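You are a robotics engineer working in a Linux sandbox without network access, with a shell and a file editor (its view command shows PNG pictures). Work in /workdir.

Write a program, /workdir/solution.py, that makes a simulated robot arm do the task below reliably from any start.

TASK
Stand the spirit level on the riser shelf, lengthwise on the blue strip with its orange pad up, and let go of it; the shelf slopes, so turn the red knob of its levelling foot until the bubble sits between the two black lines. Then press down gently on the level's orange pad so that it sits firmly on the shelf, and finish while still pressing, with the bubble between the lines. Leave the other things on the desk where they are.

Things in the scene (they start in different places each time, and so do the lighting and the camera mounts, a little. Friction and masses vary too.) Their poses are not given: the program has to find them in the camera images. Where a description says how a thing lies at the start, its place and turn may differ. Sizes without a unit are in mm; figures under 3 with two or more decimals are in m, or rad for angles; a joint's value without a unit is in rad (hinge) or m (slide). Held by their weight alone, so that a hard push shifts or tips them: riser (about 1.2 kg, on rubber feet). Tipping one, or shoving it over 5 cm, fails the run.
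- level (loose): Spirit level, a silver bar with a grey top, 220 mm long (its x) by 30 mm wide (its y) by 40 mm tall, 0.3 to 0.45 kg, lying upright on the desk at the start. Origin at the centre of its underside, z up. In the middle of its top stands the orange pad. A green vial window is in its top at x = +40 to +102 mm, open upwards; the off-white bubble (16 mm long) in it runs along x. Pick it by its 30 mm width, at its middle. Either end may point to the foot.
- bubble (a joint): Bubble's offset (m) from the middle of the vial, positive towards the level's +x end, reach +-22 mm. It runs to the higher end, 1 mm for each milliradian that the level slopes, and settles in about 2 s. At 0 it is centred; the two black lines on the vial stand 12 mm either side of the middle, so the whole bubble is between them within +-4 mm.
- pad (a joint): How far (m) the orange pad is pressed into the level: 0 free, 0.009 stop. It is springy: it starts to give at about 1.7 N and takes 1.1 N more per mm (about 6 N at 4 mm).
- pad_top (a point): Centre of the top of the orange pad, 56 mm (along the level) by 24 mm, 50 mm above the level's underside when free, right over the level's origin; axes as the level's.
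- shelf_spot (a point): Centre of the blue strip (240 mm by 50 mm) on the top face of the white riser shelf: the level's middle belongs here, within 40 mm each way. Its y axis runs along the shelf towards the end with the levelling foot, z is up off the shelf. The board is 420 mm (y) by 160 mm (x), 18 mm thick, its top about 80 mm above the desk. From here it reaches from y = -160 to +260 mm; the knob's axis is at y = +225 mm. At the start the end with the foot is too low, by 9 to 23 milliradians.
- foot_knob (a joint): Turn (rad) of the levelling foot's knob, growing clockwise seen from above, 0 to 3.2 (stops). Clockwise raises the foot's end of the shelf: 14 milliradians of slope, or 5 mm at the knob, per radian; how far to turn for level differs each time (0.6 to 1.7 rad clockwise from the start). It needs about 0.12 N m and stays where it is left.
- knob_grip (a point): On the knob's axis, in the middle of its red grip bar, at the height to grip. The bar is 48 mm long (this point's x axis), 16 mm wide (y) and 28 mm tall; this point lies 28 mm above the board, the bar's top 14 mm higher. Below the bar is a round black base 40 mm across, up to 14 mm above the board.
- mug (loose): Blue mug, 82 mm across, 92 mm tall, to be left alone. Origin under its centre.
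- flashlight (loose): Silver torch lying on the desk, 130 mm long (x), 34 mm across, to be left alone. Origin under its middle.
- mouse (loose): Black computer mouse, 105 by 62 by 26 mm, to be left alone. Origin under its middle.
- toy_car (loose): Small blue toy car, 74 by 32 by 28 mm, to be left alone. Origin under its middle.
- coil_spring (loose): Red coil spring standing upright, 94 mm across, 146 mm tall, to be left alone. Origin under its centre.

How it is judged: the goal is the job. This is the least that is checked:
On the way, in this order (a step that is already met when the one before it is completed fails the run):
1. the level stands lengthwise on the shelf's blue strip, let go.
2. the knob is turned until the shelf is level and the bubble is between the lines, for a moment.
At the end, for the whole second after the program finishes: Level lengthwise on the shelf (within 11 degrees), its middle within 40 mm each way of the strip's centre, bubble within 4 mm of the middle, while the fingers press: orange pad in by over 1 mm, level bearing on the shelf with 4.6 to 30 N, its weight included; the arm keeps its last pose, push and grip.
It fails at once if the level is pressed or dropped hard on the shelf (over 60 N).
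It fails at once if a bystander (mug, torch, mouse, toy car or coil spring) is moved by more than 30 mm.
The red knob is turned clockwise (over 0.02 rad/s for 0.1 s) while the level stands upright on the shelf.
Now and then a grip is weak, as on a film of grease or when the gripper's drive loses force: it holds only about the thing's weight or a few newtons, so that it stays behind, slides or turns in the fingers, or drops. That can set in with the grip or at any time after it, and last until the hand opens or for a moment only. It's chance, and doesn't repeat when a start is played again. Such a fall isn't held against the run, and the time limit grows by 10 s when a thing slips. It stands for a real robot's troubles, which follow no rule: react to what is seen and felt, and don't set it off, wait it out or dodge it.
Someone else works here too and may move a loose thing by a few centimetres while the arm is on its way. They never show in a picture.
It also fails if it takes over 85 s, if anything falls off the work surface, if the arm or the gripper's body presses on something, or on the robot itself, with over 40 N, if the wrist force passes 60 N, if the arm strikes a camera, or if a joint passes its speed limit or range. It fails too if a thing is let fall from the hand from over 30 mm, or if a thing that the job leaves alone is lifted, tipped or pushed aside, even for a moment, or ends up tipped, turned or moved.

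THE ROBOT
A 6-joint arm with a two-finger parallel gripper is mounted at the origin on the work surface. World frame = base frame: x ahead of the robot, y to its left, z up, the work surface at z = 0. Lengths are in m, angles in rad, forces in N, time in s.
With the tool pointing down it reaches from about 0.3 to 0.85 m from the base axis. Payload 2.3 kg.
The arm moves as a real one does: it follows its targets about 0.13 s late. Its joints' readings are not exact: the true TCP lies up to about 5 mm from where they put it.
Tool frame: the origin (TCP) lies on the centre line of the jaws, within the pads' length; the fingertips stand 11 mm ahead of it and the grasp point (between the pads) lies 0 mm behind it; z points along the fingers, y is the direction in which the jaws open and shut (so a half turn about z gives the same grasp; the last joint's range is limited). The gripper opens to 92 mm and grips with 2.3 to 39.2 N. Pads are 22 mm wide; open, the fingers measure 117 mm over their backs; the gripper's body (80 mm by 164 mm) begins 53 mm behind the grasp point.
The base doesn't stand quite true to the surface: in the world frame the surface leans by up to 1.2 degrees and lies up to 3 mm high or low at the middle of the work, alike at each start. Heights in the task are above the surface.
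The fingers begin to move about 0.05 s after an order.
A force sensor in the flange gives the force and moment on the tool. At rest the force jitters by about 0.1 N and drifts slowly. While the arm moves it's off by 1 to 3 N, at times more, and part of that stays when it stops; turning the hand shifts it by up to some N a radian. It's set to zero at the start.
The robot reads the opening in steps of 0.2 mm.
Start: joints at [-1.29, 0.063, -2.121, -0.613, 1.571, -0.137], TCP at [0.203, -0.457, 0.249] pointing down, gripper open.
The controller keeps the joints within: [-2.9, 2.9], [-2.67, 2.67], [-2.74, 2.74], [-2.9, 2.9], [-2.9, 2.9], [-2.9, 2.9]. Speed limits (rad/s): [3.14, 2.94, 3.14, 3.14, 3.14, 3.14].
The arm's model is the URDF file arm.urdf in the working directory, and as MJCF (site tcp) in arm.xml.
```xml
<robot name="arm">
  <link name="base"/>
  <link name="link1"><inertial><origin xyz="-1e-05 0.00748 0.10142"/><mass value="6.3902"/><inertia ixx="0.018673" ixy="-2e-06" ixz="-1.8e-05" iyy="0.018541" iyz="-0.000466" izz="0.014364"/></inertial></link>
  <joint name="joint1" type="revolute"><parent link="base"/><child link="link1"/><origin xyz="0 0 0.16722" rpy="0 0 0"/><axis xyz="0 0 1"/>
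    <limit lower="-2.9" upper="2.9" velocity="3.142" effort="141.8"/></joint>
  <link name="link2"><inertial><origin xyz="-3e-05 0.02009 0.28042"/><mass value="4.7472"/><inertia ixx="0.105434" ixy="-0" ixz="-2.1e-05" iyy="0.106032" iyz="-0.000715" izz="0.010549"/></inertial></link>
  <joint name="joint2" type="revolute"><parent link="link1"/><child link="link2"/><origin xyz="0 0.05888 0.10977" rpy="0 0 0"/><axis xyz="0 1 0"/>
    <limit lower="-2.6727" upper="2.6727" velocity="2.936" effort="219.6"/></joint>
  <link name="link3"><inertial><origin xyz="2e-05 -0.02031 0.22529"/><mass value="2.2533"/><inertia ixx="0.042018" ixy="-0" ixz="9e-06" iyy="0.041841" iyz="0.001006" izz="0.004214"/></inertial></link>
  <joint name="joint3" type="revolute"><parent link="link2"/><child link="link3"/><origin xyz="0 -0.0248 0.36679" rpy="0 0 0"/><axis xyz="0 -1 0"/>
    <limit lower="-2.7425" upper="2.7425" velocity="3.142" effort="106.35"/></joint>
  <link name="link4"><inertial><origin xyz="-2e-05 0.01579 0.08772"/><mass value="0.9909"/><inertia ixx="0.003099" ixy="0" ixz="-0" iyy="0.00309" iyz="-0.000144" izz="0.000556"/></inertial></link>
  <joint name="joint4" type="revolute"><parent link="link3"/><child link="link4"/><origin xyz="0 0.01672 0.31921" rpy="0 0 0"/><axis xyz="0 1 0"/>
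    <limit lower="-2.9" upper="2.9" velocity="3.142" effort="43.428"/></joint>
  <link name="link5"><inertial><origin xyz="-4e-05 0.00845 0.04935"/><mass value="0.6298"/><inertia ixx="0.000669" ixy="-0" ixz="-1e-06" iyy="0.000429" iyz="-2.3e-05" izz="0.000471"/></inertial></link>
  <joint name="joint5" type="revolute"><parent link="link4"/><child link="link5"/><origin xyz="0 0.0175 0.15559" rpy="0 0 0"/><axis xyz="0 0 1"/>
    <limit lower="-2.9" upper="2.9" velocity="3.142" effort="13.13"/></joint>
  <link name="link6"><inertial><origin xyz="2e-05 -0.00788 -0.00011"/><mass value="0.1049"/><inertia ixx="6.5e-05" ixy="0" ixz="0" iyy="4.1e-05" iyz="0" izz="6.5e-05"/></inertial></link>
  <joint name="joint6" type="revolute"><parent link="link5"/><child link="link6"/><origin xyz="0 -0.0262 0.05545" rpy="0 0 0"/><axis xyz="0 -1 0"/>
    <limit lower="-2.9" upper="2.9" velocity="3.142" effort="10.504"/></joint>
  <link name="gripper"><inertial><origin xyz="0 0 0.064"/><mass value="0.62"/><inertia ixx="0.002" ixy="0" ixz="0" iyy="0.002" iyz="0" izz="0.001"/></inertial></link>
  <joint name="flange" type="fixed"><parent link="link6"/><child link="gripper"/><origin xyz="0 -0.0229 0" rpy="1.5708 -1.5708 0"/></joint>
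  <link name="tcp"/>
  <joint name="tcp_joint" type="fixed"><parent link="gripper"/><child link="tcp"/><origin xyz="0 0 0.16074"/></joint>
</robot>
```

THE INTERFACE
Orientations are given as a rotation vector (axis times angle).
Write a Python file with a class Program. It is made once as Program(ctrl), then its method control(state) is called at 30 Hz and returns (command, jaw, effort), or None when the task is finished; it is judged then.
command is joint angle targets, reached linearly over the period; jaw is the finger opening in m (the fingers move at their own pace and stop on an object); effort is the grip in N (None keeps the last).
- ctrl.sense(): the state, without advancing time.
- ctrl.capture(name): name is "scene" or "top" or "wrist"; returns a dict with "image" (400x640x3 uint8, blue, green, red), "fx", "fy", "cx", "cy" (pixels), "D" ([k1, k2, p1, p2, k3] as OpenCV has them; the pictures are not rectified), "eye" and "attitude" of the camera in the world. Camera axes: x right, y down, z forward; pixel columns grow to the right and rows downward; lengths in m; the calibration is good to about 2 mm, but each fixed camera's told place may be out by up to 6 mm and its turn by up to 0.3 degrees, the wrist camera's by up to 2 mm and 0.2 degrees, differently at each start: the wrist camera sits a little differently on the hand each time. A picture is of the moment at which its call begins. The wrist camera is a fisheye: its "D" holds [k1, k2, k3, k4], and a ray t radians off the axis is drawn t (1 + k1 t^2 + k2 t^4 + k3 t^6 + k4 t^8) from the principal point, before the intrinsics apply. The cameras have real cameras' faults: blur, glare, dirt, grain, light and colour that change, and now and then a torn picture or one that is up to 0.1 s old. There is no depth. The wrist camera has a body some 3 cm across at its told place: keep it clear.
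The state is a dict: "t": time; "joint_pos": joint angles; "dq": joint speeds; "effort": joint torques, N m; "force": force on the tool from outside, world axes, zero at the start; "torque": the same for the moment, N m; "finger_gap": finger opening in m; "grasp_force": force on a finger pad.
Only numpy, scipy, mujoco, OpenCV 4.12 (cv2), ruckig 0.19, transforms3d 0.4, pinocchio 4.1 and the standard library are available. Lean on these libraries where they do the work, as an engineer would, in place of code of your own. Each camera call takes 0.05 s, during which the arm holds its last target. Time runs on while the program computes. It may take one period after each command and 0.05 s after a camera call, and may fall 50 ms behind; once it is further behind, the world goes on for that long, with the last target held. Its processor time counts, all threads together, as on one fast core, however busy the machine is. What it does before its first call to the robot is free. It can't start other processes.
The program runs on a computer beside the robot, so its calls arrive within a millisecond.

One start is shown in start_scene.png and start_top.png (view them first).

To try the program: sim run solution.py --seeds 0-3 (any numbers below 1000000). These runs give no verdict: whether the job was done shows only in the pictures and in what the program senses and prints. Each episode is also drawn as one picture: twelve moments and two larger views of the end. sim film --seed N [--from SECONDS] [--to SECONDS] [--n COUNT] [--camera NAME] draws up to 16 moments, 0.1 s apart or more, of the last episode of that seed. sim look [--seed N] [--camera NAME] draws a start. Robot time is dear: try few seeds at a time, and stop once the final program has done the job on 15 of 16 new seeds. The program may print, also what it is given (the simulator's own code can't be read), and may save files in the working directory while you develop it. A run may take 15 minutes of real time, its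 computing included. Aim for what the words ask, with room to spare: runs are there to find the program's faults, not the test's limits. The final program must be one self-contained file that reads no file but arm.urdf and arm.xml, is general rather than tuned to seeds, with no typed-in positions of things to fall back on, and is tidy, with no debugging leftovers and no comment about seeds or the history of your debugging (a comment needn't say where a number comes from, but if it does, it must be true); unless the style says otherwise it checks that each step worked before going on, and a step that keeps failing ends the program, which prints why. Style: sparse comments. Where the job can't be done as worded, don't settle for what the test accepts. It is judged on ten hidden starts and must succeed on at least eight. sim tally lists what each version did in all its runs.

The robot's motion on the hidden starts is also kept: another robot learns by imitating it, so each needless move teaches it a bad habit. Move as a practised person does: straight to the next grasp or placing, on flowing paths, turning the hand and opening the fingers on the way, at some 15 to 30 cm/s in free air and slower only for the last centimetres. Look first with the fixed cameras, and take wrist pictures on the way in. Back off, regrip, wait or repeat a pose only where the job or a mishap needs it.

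View /workdir/start_scene.png

View /workdir/start_top.png

```bash
cd /workdir; ls -la; cat arm.xml; sim --help; nproc
```

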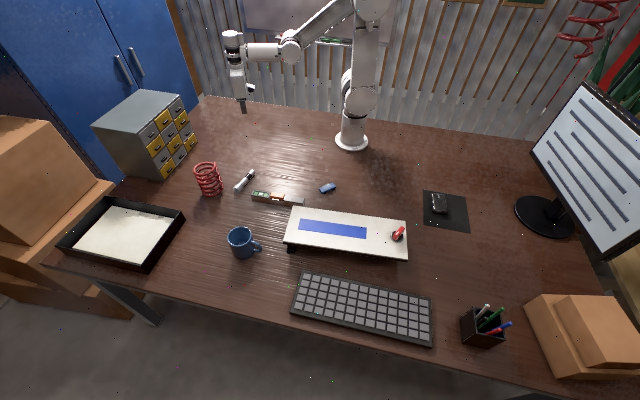

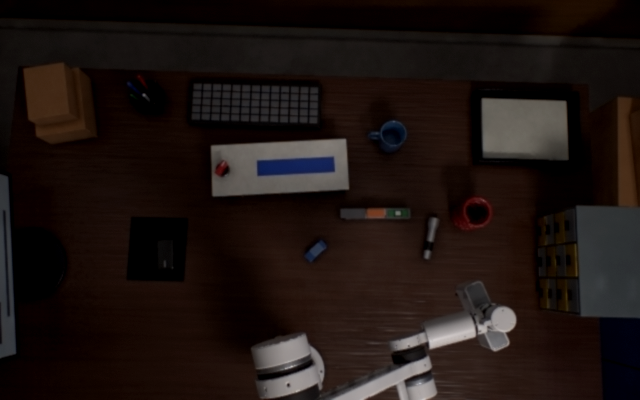

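```text
total 588
drwxr-xr-x  3 agent agent   4096 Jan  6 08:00 .
drwxr-xr-x 23 root  root    4096 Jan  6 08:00 ..
-rw-r--r--  1 agent agent   3055 Jan  1  1970 arm.urdf
-rw-r--r--  1 agent agent   2093 Jan  1  1970 arm.xml
drwxr-xr-x  2 agent agent   4096 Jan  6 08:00 pics
-rw-r--r--  1 agent agent 339643 Jan  1  1970 start_scene.png
-rw-r--r--  1 agent agent 239210 Jan  1  1970 start_top.png
<mujoco model="arm">
  <compiler angle="radian" eulerseq="XYZ"/>
  <worldbody>
    <body name="link1" pos="0 0 0.16722" euler="0 0 0">
      <joint name="joint1" axis="0 0 1" range="-2.9 2.9" armature="4.05"/>
      <inertial pos="-1e-05 0.00748 0.10142" mass="6.3902" fullinertia="0.018673 0.018541 0.014364 -2e-06 -1.8e-05 -0.000466"/>
      <body name="link2" pos="0 0.05888 0.10977" euler="0 0 0">
        <joint name="joint2" axis="0 1 0" range="-2.6727 2.6727" armature="10.9"/>
        <inertial pos="-3e-05 0.02009 0.28042" mass="4.7472" fullinertia="0.105434 0.106032 0.010549 -0 -2.1e-05 -0.000715"/>
        <body name="link3" pos="0 -0.0248 0.36679" euler="0 0 0">
          <joint name="joint3" axis="0 -1 0" range="-2.7425 2.7425" armature="3.7"/>
          <inertial pos="2e-05 -0.02031 0.22529" mass="2.2533" fullinertia="0.042018 0.041841 0.004214 -0 9e-06 0.001006"/>
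          <body name="link4" pos="0 0.01672 0.31921" euler="0 0 0">
            <joint name="joint4" axis="0 1 0" range="-2.9 2.9" armature="0.342"/>
            <inertial pos="-2e-05 0.01579 0.08772" mass="0.9909" fullinertia="0.003099 0.00309 0.000556 0 -0 -0.000144"/>
            <body name="link5" pos="0 0.0175 0.15559" euler="0 0 0">
              <joint name="joint5" axis="0 0 1" range="-2.9 2.9" armature="0.0969"/>
              <inertial pos="-4e-05 0.00845 0.04935" mass="0.6298" fullinertia="0.000669 0.000429 0.000471 -0 -1e-06 -2.3e-05"/>
              <body name="link6" pos="0 -0.0262 0.05545" euler="0 0 0">
                <joint name="joint6" axis="0 -1 0" range="-2.9 2.9" armature="0.0609"/>
                <inertial pos="2e-05 -0.00788 -0.00011" mass="0.1049" fullinertia="6.5e-05 4.1e-05 6.5e-05 0 0 0"/>
                <body name="gripper" pos="0 -0.0229 0" euler="1.5708 -1.5708 0">
                  <inertial pos="0 0 0.064" mass="0.62" diaginertia="0.002 0.002 0.001"/>
                  <site name="tcp" pos="0 0 0.16074"/>
                </body>
              </body>
            </body>
          </body>
        </body>
      </body>
    </body>
  </worldbody>
</mujoco>usage: sim [-h] {run,look,film,tally} ...

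positional arguments:
  {run,look,film,tally}

options:
  -h, --help            show this help message and exit
4
```

```bash
cd /workdir; sim run --help; sim look --help; sim film --help; sim tally; for s in 1 2 3 4 5 6; do sim look --seed $s --camera top; done; sim look --seed 1 --camera wrist; ls pics; python -c "import matplotlib; print('mpl')"
```

```text
usage: sim run [-h] [--seeds SEEDS] [--film] program

positional arguments:
  program

options:
  -h, --help     show this help message and exit
  --seeds SEEDS
  --film
usage: sim look [-h] [--seed SEED] [--camera CAMERA]

options:
  -h, --help       show this help message and exit
  --seed SEED
  --camera CAMERA
usage: sim film [-h] [--seed SEED] [--from START] [--to STOP] [--n N]
                [--camera CAMERA]

options:
  -h, --help       show this help message and exit
  --seed SEED
  --from START
  --to STOP
  --n N
  --camera CAMERA
no runs yet
picture: /workdir/pics/look_1.png
picture: /workdir/pics/look_2.png
picture: /workdir/pics/look_3.png
picture: /workdir/pics/look_4.png
picture: /workdir/pics/look_5.png
picture: /workdir/pics/look_6.png
picture: /workdir/pics/look_7.png
look_1.png
look_2.png
look_3.png
look_4.png
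look_5.png
look_6.png
look_7.png
Traceback (most recent call last):
  File "<string>", line 1, in <module>
    import matplotlib; print('mpl')
    ^^^^^^^^^^^^^^^^^
ModuleNotFoundError: No module named 'matplotlib'
```

```bash
cd /workdir; python -c "
import cv2,numpy as np
im=[cv2.imread(f'pics/look_{i}.png') for i in range(1,8)]
print([i.shape for i in im])
cv2.imwrite('m.png',np.vstack([np.hstack(im[i:i+2]) for i in (0,2,4)]))"
```

View /workdir/m.png

View /workdir/pics/look_7.png

```text
[(400, 640, 3), (400, 640, 3), (400, 640, 3), (400, 640, 3), (400, 640, 3), (400, 640, 3), (400, 640, 3)]
```

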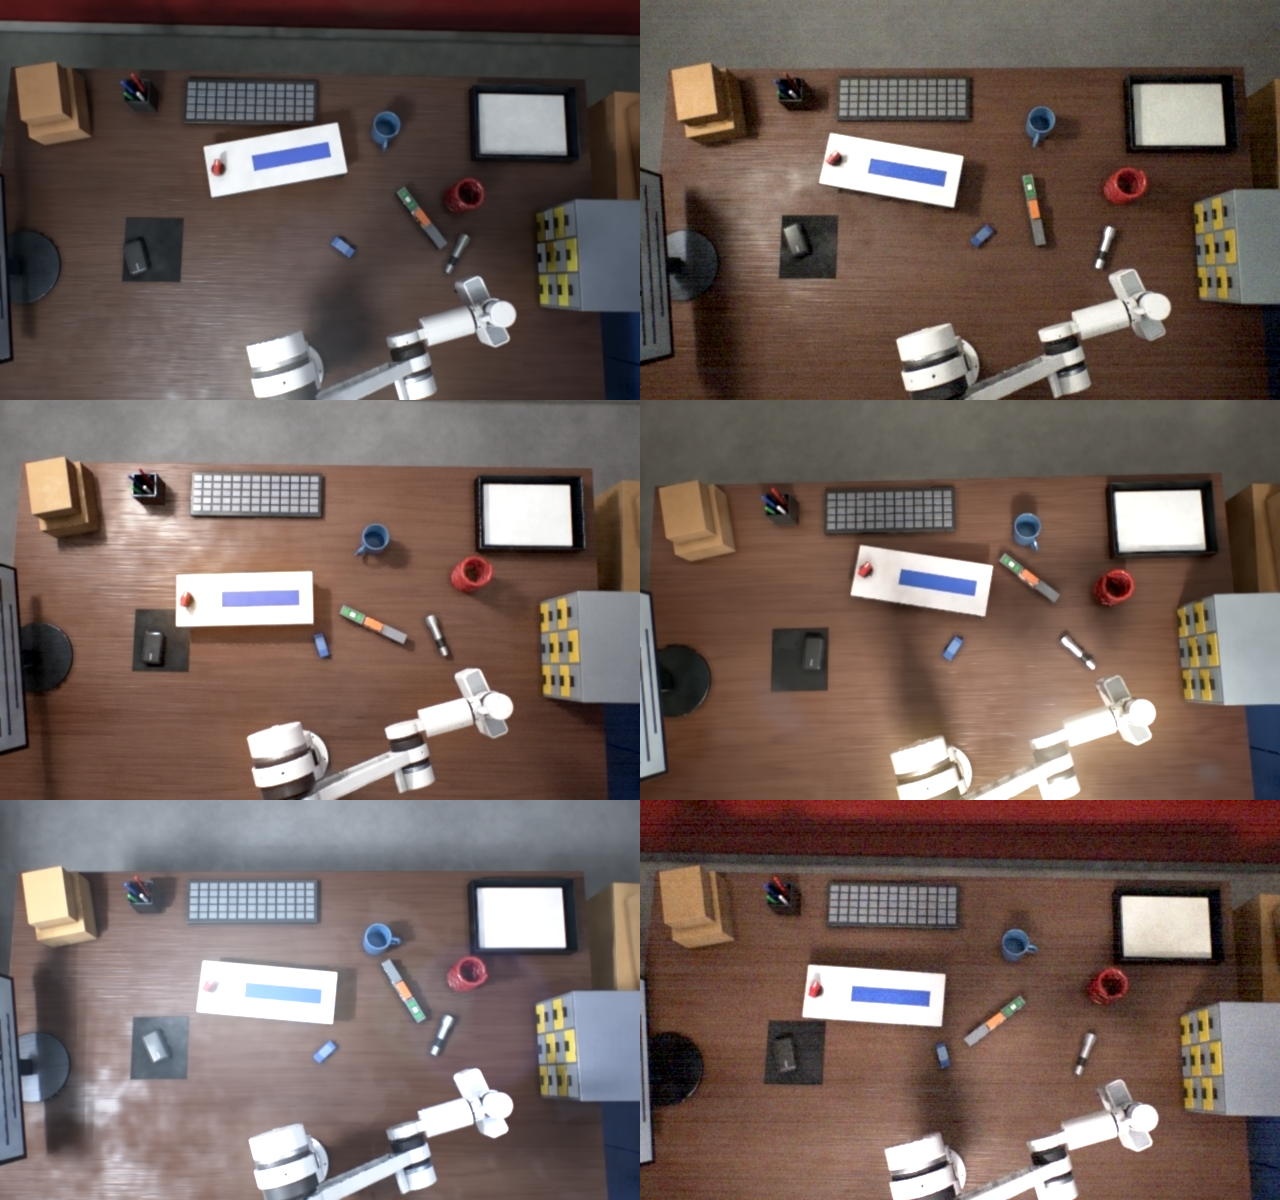

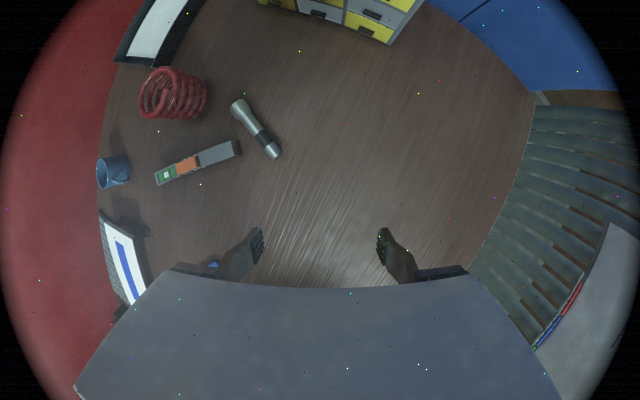

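```bash
cd /workdir; mkdir -p d; cat > probe.py <<'E'
import pickle,time,numpy as np
class Program:
    def __init__(s,c): s.c=c
    def control(s,st):
        out={'st':st}
        for n in ('top','scene','wrist'):
            out[n]=[s.c.capture(n) for _ in range(2)]
        for n in ('top','scene','wrist'):
            print(n,{k:v for k,v in out[n][0].items() if k!='image'})
        print(st)
        pickle.dump(out,open(f'd/p_{time.time():.2f}.pkl','wb'))
        return None
E
time sim run probe.py --seeds 0-5; ls d pics
```

```text
seed 0: ran (1.6 s)
  peaks (forces smoothed over 0.04 s; joint_speed as a share of its limit): {'wrist_N': 0.02, 'joint_speed': 0.0}
  printed:
    top {'fx': 537.64, 'fy': 537.64, 'cx': 319.5, 'cy': 199.5, 'D': array([0., 0., 0., 0., 0.]), 'eye': array([ 0.25853563, -0.06845094,  1.7060353 ]), 'attitude': array([-2.15027241,  2.1279955 , -0.15220725])}
    scene {'fx': 276.8148148148148, 'fy': 276.8148148148148, 'cx': 319.5, 'cy': 199.5, 'D': array([ 0.001 , -0.0002,  0.    ,  0.    ,  0.    ]), 'eye': array([1.18362507, 0.05593455, 0.90894392]), 'attitude': array([-1.65388834, -1.99186365,  0.71562805])}
    wrist {'fx': 213.9, 'fy': 214.26, 'cx': 328.5, 'cy': 198.61, 'D': array([-0.01846, -0.00686,  0.00147, -0.0001 ]), 'eye': array([ 0.23066097, -0.53186866,  0.38936264]), 'attitude': array([ 0.63489049, -2.98159292, -0.4488017 ])}
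    {'t': 0.0, 'joint_pos': array([-1.29001492,  0.06340822, -2.12150577, -0.61255361,  1.57080217,
           -0.13705212]), 'dq': array([ 0.00102128, -0.00063296, -0.0023168 , -0.00102986, -0.00198468,
           -0.00013116]), 'effort': array([ -0.083893  , -17.89130968,  13.81739937,  -3.77673442,
            -0.01834619,   0.02699753]), 'force': array([0., 0., 0.]), 'torque': array([-5.98847270e-05, -8.42597240e-04,  5.09695833e-04]), 'grasp_force': 0.0, 'finger_gap': 0.09185700000000001}
seed 1: ran (1.6 s)
  peaks (forces smoothed over 0.04 s; joint_speed as a share of its limit): {'wrist_N': 0.02, 'joint_speed': 0.0}
  printed:
    top {'fx': 537.64, 'fy': 537.64, 'cx': 319.5, 'cy': 199.5, 'D': array([0., 0., 0., 0., 0.]), 'eye': array([ 0.25796098, -0.04761773,  1.68810187]), 'attitude': array([-2.16056281,  2.12870498, -0.17467765])}
    scene {'fx': 276.8148148148148, 'fy': 276.8148148148148, 'cx': 319.5, 'cy': 199.5, 'D': array([ 0.001 , -0.0002,  0.    ,  0.    ,  0.    ]), 'eye': array([1.16777409, 0.07667826, 0.90950511]), 'attitude': array([-1.66658831, -2.03620406,  0.71277647])}
    wrist {'fx': 213.9, 'fy': 214.26, 'cx': 328.5, 'cy': 198.61, 'D': array([-0.01846, -0.00686,  0.00147, -0.0001 ]), 'eye': array([ 0.23066126, -0.53186869,  0.38936511]), 'attitude': array([ 0.63489049, -2.98159292, -0.4488017 ])}
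    {'t': 0.0, 'joint_pos': array([-1.28999049,  0.06343062, -2.12153984, -0.61257792,  1.57080907,
           -0.1369875 ]), 'dq': array([-0.00050513,  0.00044305, -0.00199124, -0.00020307,  0.00226282,
            0.00179481]), 'effort': array([ -0.06917814, -17.98029037,  13.8509838 ,  -3.76665725,
             0.05663748,   0.06304492]), 'force': array([0., 0., 0.]), 'torque': array([0.00976618, 0.00651041, 0.00368   ]), 'grasp_force': 0.0, 'finger_gap': 0.09185700000000001}
seed 2: ran (1.6 s)
  peaks (forces smoothed over 0.04 s; joint_speed as a share of its limit): {'wrist_N': 0.02, 'joint_speed': 0.0}
  printed:
    top {'fx': 537.64, 'fy': 537.64, 'cx': 319.5, 'cy': 199.5, 'D': array([0., 0., 0., 0., 0.]), 'eye': array([ 0.25577584, -0.07628615,  1.68908995]), 'attitude': array([-2.12916543,  2.12887958, -0.12777181])}
    scene {'fx': 276.8148148148148, 'fy': 276.8148148148148, 'cx': 319.5, 'cy': 199.5, 'D': array([ 0.001 , -0.0002,  0.    ,  0.    ,  0.    ]), 'eye': array([1.15616591, 0.08221978, 0.90359878]), 'attitude': array([-1.62992237, -2.02798453,  0.70865906])}
    wrist {'fx': 213.9, 'fy': 214.26, 'cx': 328.5, 'cy': 198.61, 'D': array([-0.01846, -0.00686,  0.00147, -0.0001 ]), 'eye': array([ 0.23066182, -0.5318653 ,  0.38936733]), 'attitude': array([ 0.63489049, -2.98159292, -0.4488017 ])}
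    {'t': 0.0, 'joint_pos': array([-1.2899576 ,  0.06343145, -2.12152413, -0.61255588,  1.57078249,
           -0.1369679 ]), 'dq': array([-0.00078038, -0.00093508,  0.00129731,  0.0006852 ,  0.00119328,
           -0.0017542 ]), 'effort': array([-8.36492326e-02, -1.80401042e+01,  1.38147476e+01, -3.77808715e+00,
           -1.21890239e-02, -4.90241175e-02]), 'force': array([0., 0., 0.]), 'torque': array([-0.00014992,  0.00141881,  0.00106992]), 'grasp_force': 0.0, 'finger_gap': 0.09185700000000001}
seed 3: ran (1.6 s)
  peaks (forces smoothed over 0.04 s; joint_speed as a share of its limit): {'wrist_N': 0.02, 'joint_speed': 0.0}
  printed:
    top {'fx': 537.64, 'fy': 537.64, 'cx': 319.5, 'cy': 199.5, 'D': array([0., 0., 0., 0., 0.]), 'eye': array([ 0.28456073, -0.08008875,  1.72207328]), 'attitude': array([-2.16872506,  2.13800814, -0.11950267])}
    scene {'fx': 276.8148148148148, 'fy': 276.8148148148148, 'cx': 319.5, 'cy': 199.5, 'D': array([ 0.001 , -0.0002,  0.    ,  0.    ,  0.    ]), 'eye': array([1.17317055, 0.08200348, 0.90434027]), 'attitude': array([-1.62212079, -2.03075195,  0.74372512])}
    wrist {'fx': 213.9, 'fy': 214.26, 'cx': 328.5, 'cy': 198.61, 'D': array([-0.01846, -0.00686,  0.00147, -0.0001 ]), 'eye': array([ 0.23066126, -0.53186755,  0.3893643 ]), 'attitude': array([ 0.63489049, -2.98159292, -0.4488017 ])}
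    {'t': 0.0, 'joint_pos': array([-1.2899813 ,  0.06342706, -2.12154853, -0.61255866,  1.57084196,
           -0.13700037]), 'dq': array([-0.00114389,  0.0011568 ,  0.00013521,  0.00112458, -0.00058025,
           -0.00123584]), 'effort': array([-1.40442614e-01, -1.81405973e+01,  1.37994605e+01, -3.70195917e+00,
            1.98315900e-02, -9.87596423e-03]), 'force': array([0., 0., 0.]), 'torque': array([-0.00768837,  0.00120421,  0.00586104]), 'grasp_force': 0.0, 'finger_gap': 0.09185700000000001}
seed 4: ran (1.6 s)
  peaks (forces smoothed over 0.04 s; joint_speed as a share of its limit): {'wrist_N': 0.02, 'joint_speed': 0.0}
  printed:
    top {'fx': 537.64, 'fy': 537.64, 'cx': 319.5, 'cy': 199.5, 'D': array([0., 0., 0., 0., 0.]), 'eye': array([ 0.27456412, -0.07699988,  1.71169237]), 'attitude': array([-2.10785357,  2.16787392, -0.14932671])}
    scene {'fx': 276.8148148148148, 'fy': 276.8148148148148, 'cx': 319.5, 'cy': 199.5, 'D': array([ 0.001 , -0.0002,  0.    ,  0.    ,  0.    ]), 'eye': array([1.19669107, 0.07270275, 0.89863255]), 'attitude': array([-1.60017362, -1.98501787,  0.75957241])}
    wrist {'fx': 213.9, 'fy': 214.26, 'cx': 328.5, 'cy': 198.61, 'D': array([-0.01846, -0.00686,  0.00147, -0.0001 ]), 'eye': array([ 0.23066117, -0.53186989,  0.38936528]), 'attitude': array([ 0.63489049, -2.98159292, -0.4488017 ])}
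    {'t': 0.0, 'joint_pos': array([-1.28998473,  0.06343164, -2.12153102, -0.61253907,  1.57081417,
           -0.13700204]), 'dq': array([-0.00032375,  0.00057663, -0.00073419, -0.00109647, -0.00116297,
            0.0003939 ]), 'effort': array([ -0.09548311, -18.09275326,  13.79915655,  -3.75117795,
            -0.07287368,  -0.03727743]), 'force': array([0., 0., 0.]), 'torque': array([ 0.00136386, -0.00255087,  0.01193681]), 'grasp_force': 0.0, 'finger_gap': 0.09185700000000001}
seed 5: ran (1.6 s)
  peaks (forces smoothed over 0.04 s; joint_speed as a share of its limit): {'wrist_N': 0.02, 'joint_speed': 0.0}
  printed:
    top {'fx': 537.64, 'fy': 537.64, 'cx': 319.5, 'cy': 199.5, 'D': array([0., 0., 0., 0., 0.]), 'eye': array([ 0.26168582, -0.06883888,  1.71940139]), 'attitude': array([-2.13665543,  2.15216685, -0.15064707])}
    scene {'fx': 276.8148148148148, 'fy': 276.8148148148148, 'cx': 319.5, 'cy': 199.5, 'D': array([ 0.001 , -0.0002,  0.    ,  0.    ,  0.    ]), 'eye': array([1.19581041, 0.0771514 , 0.90575166]), 'attitude': array([-1.62435119, -2.01460101,  0.7472381 ])}
    wrist {'fx': 213.9, 'fy': 214.26, 'cx': 328.5, 'cy': 198.61, 'D': array([-0.01846, -0.00686,  0.00147, -0.0001 ]), 'eye': array([ 0.23066165, -0.53186515,  0.3893658 ]), 'attitude': array([ 0.63489049, -2.98159292, -0.4488017 ])}
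    {'t': 0.0, 'joint_pos': array([-1.28997946,  0.06340574, -2.12153738, -0.61259592,  1.57081881,
           -0.13703274]), 'dq': array([ 0.00051729,  0.00238348, -0.00118247, -0.0020813 ,  0.0005361 ,
           -0.00016586]), 'effort': array([ -0.08877115, -18.21711951,  13.73119081,  -3.71990245,
            -0.09108593,   0.0314463 ]), 'force': array([0., 0., 0.]), 'torque': array([-0.01148787, -0.00404041, -0.00098008]), 'grasp_force': 0.0, 'finger_gap': 0.09185700000000001}
6 run
d:
p_1799222501.35.pkl
p_1799222501.82.pkl
p_1799222501.85.pkl
p_1799222503.86.pkl
p_1799222507.30.pkl
p_1799222508.45.pkl

pics:
look_1.png
look_2.png
look_3.png
look_4.png
look_5.png
look_6.png
look_7.png

real	0m14.928s
user	0m0.039s
sys	0m0.008s
```

```bash
cd /workdir; cat > t0.py <<'E'
import pickle,glob,cv2,numpy as np,mujoco
from scipy.spatial.transform import Rotation as R
np.set_printoptions(precision=4,suppress=True)
P=[pickle.load(open(f,'rb')) for f in sorted(glob.glob('d/p_*'))]
m=mujoco.MjModel.from_xml_path('arm.xml');d=mujoco.MjData(m)
p=P[0];d.qpos[:]=p['st']['joint_pos'];mujoco.mj_kinematics(m,d)
T=d.site_xpos[0];Rt=d.site_xmat[0].reshape(3,3);print(T,Rt)
w=p['wrist'][0];print(Rt.T@(w['eye']-T));print(Rt.T@R.from_rotvec(w['attitude']).as_matrix())
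def ortho(c,z,x0,x1,y0,y1,res):
    X,Y=np.meshgrid(np.arange(x1,x0,-res),np.arange(y1,y0,-res),indexing='ij')
    Q=(np.stack([X,Y,X*0+z],-1)-c['eye'])@R.from_rotvec(c['attitude']).as_matrix()
    return cv2.remap(c['image'],(Q[...,0]/Q[...,2]*c['fx']+c['cx']).astype('f'),(Q[...,1]/Q[...,2]*c['fy']+c['cy']).astype('f'),cv2.INTER_CUBIC)
cv2.imwrite('m.png',np.vstack([np.hstack([ortho(p[n][0],.06,.28,.72,-.55,.4,.0013) for n in('top','scene')]) for p in P[:5]]))
cv2.imwrite('m2.png',np.vstack([np.hstack([p['wrist'][0]['image'] for p in P[i:i+2]]) for i in (0,2,4)]))
E
python t0.py
```

View /workdir/m.png

View /workdir/m2.png

```text
[ 0.2028 -0.4565  0.2489] [[ 0.4058 -0.914  -0.0005]
 [-0.914  -0.4058  0.0015]
 [-0.0016 -0.0002 -1.    ]]
[ 0.08    0.0051 -0.1406]
[[ 0.0016 -0.9563 -0.2925]
 [ 1.      0.0019 -0.0009]
 [ 0.0014 -0.2925  0.9563]]
```

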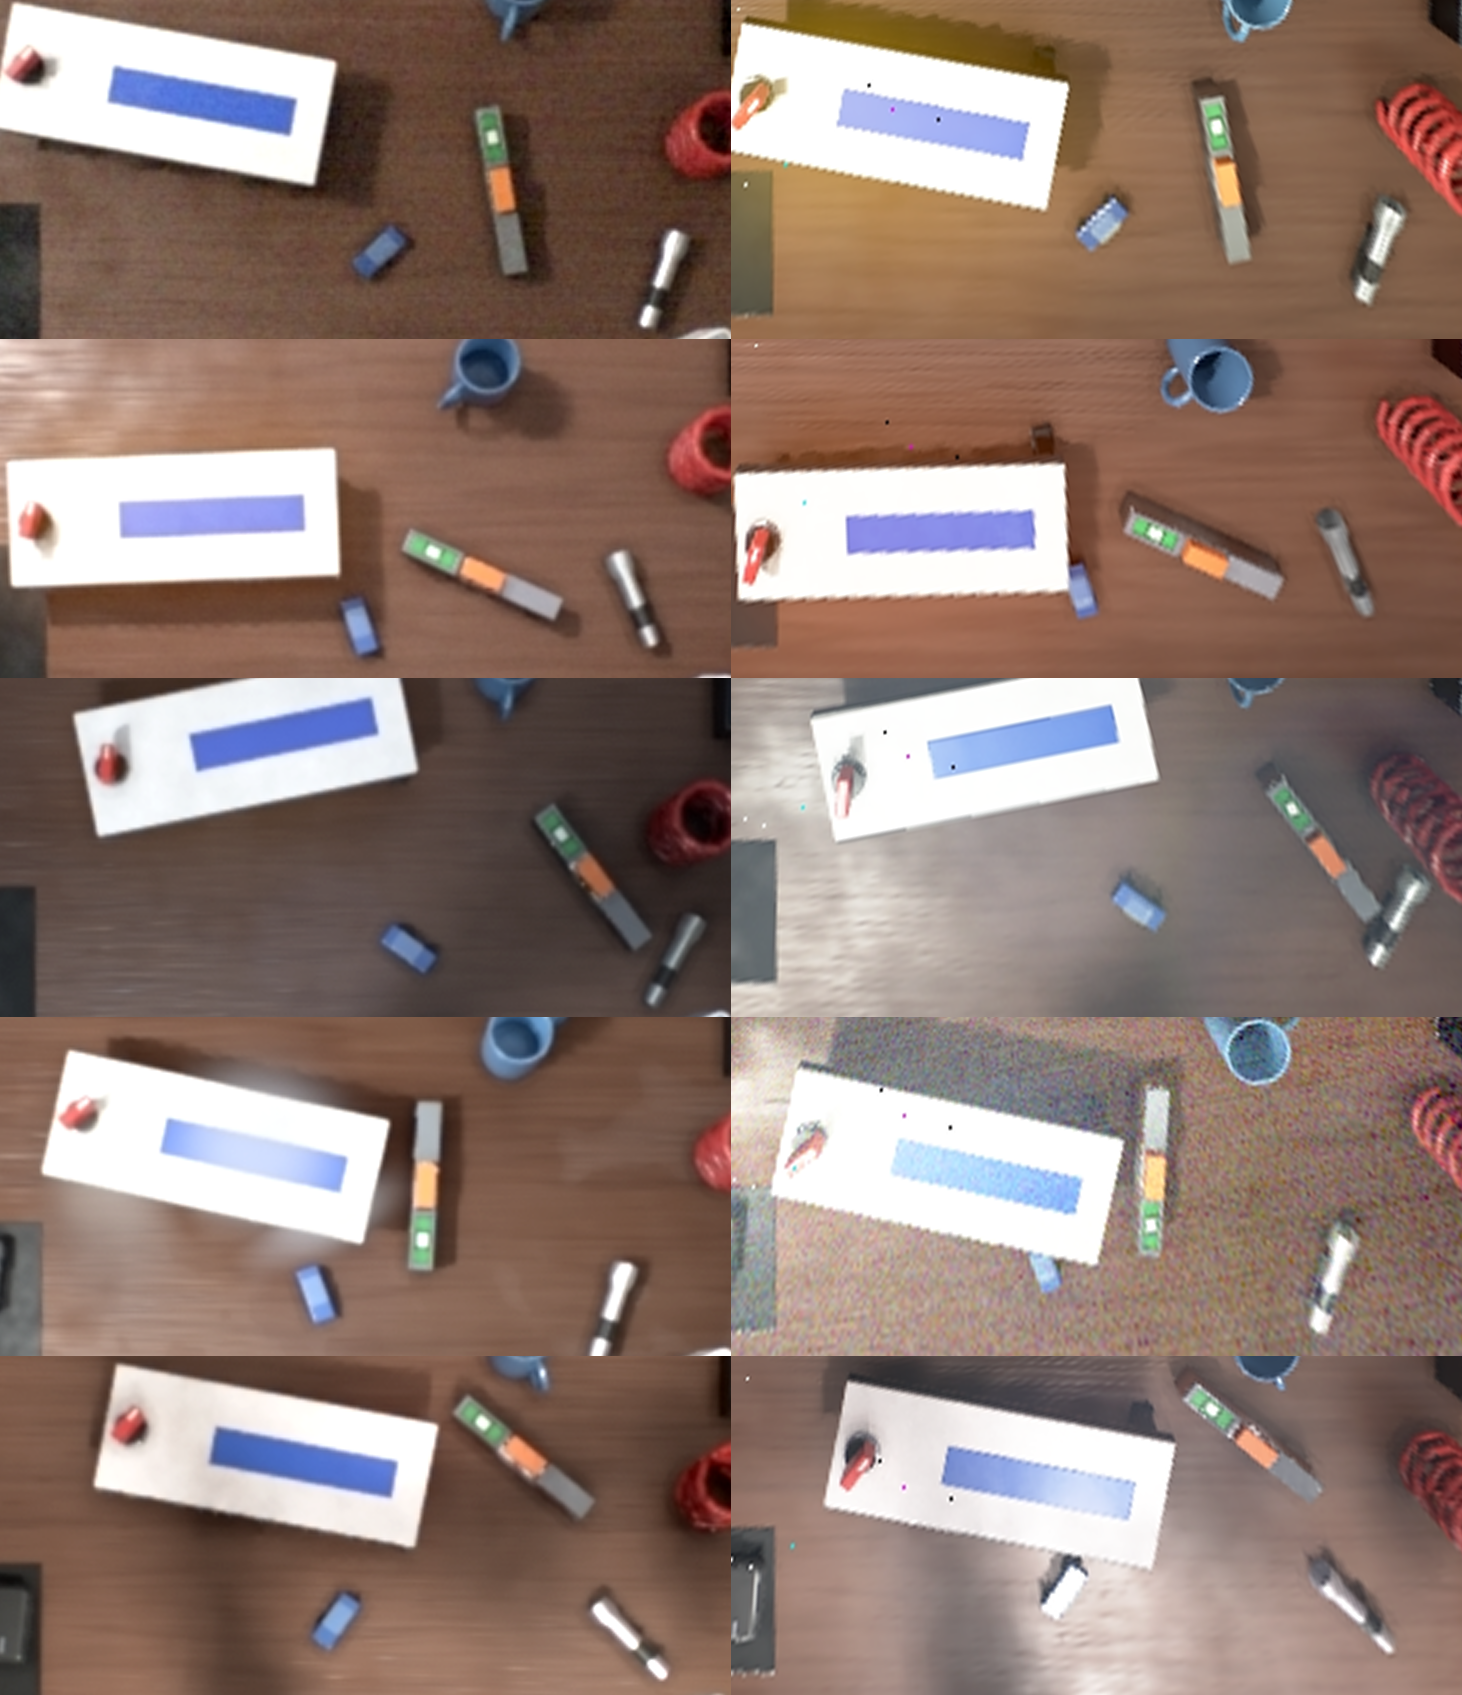

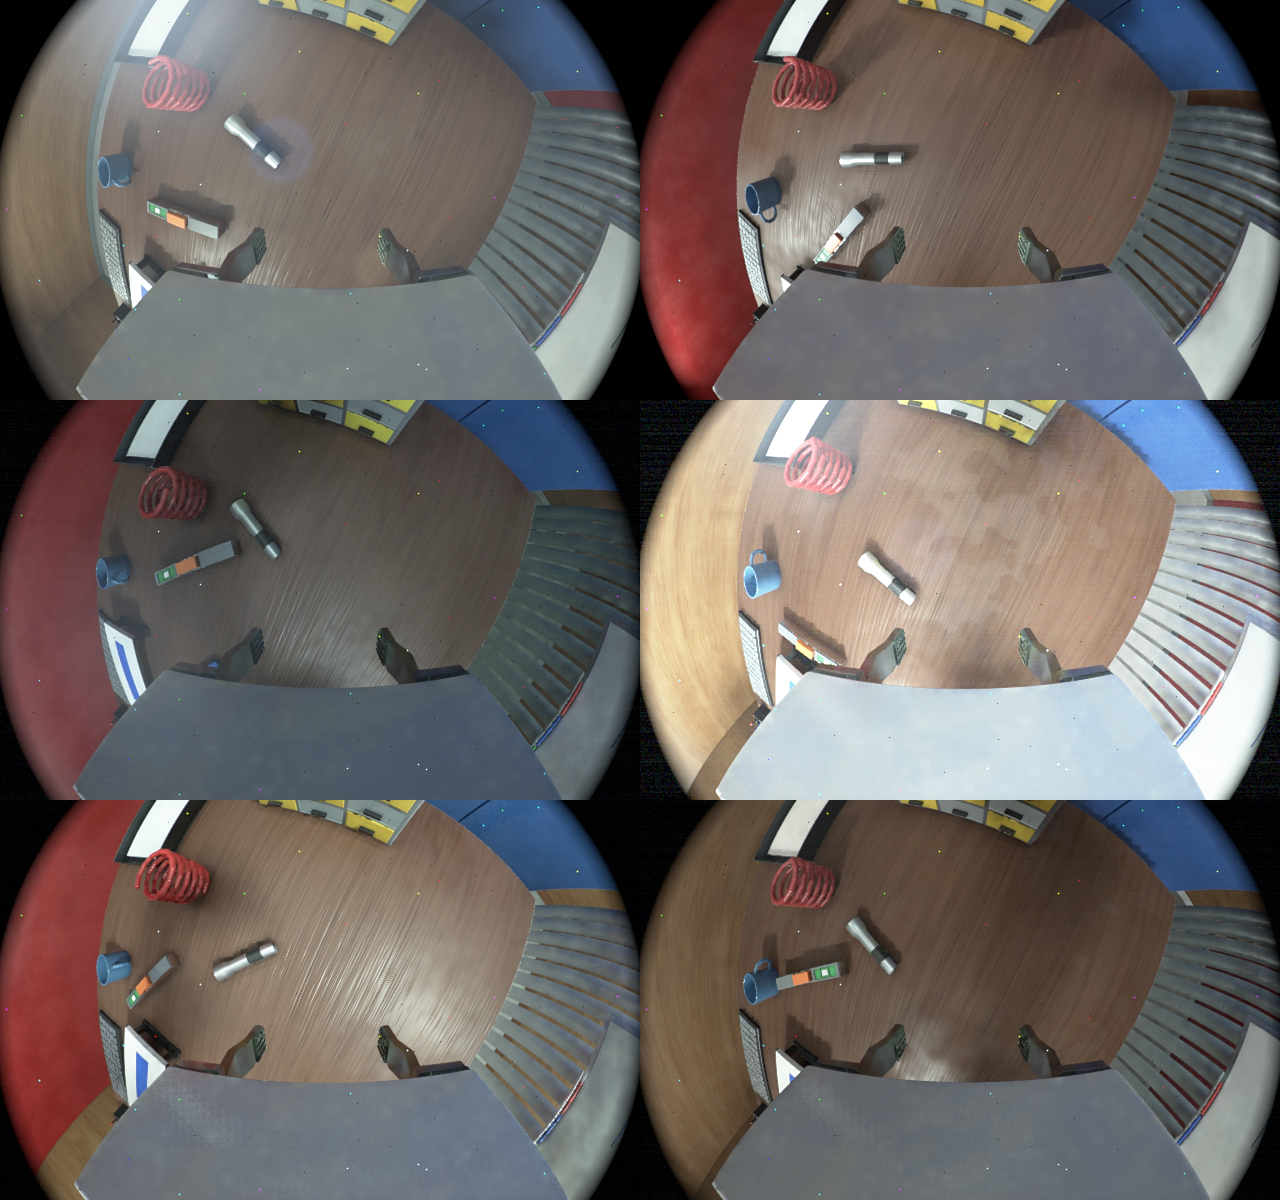

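```bash
cd /workdir; for s in $(seq 10 33); do sim look --seed $s --camera top >/dev/null; done; python -c "
import cv2,numpy as np
im=[cv2.resize(cv2.imread(f'pics/look_{i}.png')[100:290,160:520],None,fx=1.25,fy=1.25,interpolation=cv2.INTER_CUBIC) for i in range(8,32)]
cv2.imwrite('m.png',np.vstack([np.hstack(im[i:i+4]) for i in range(0,24,4)]))"
```

View /workdir/m.png

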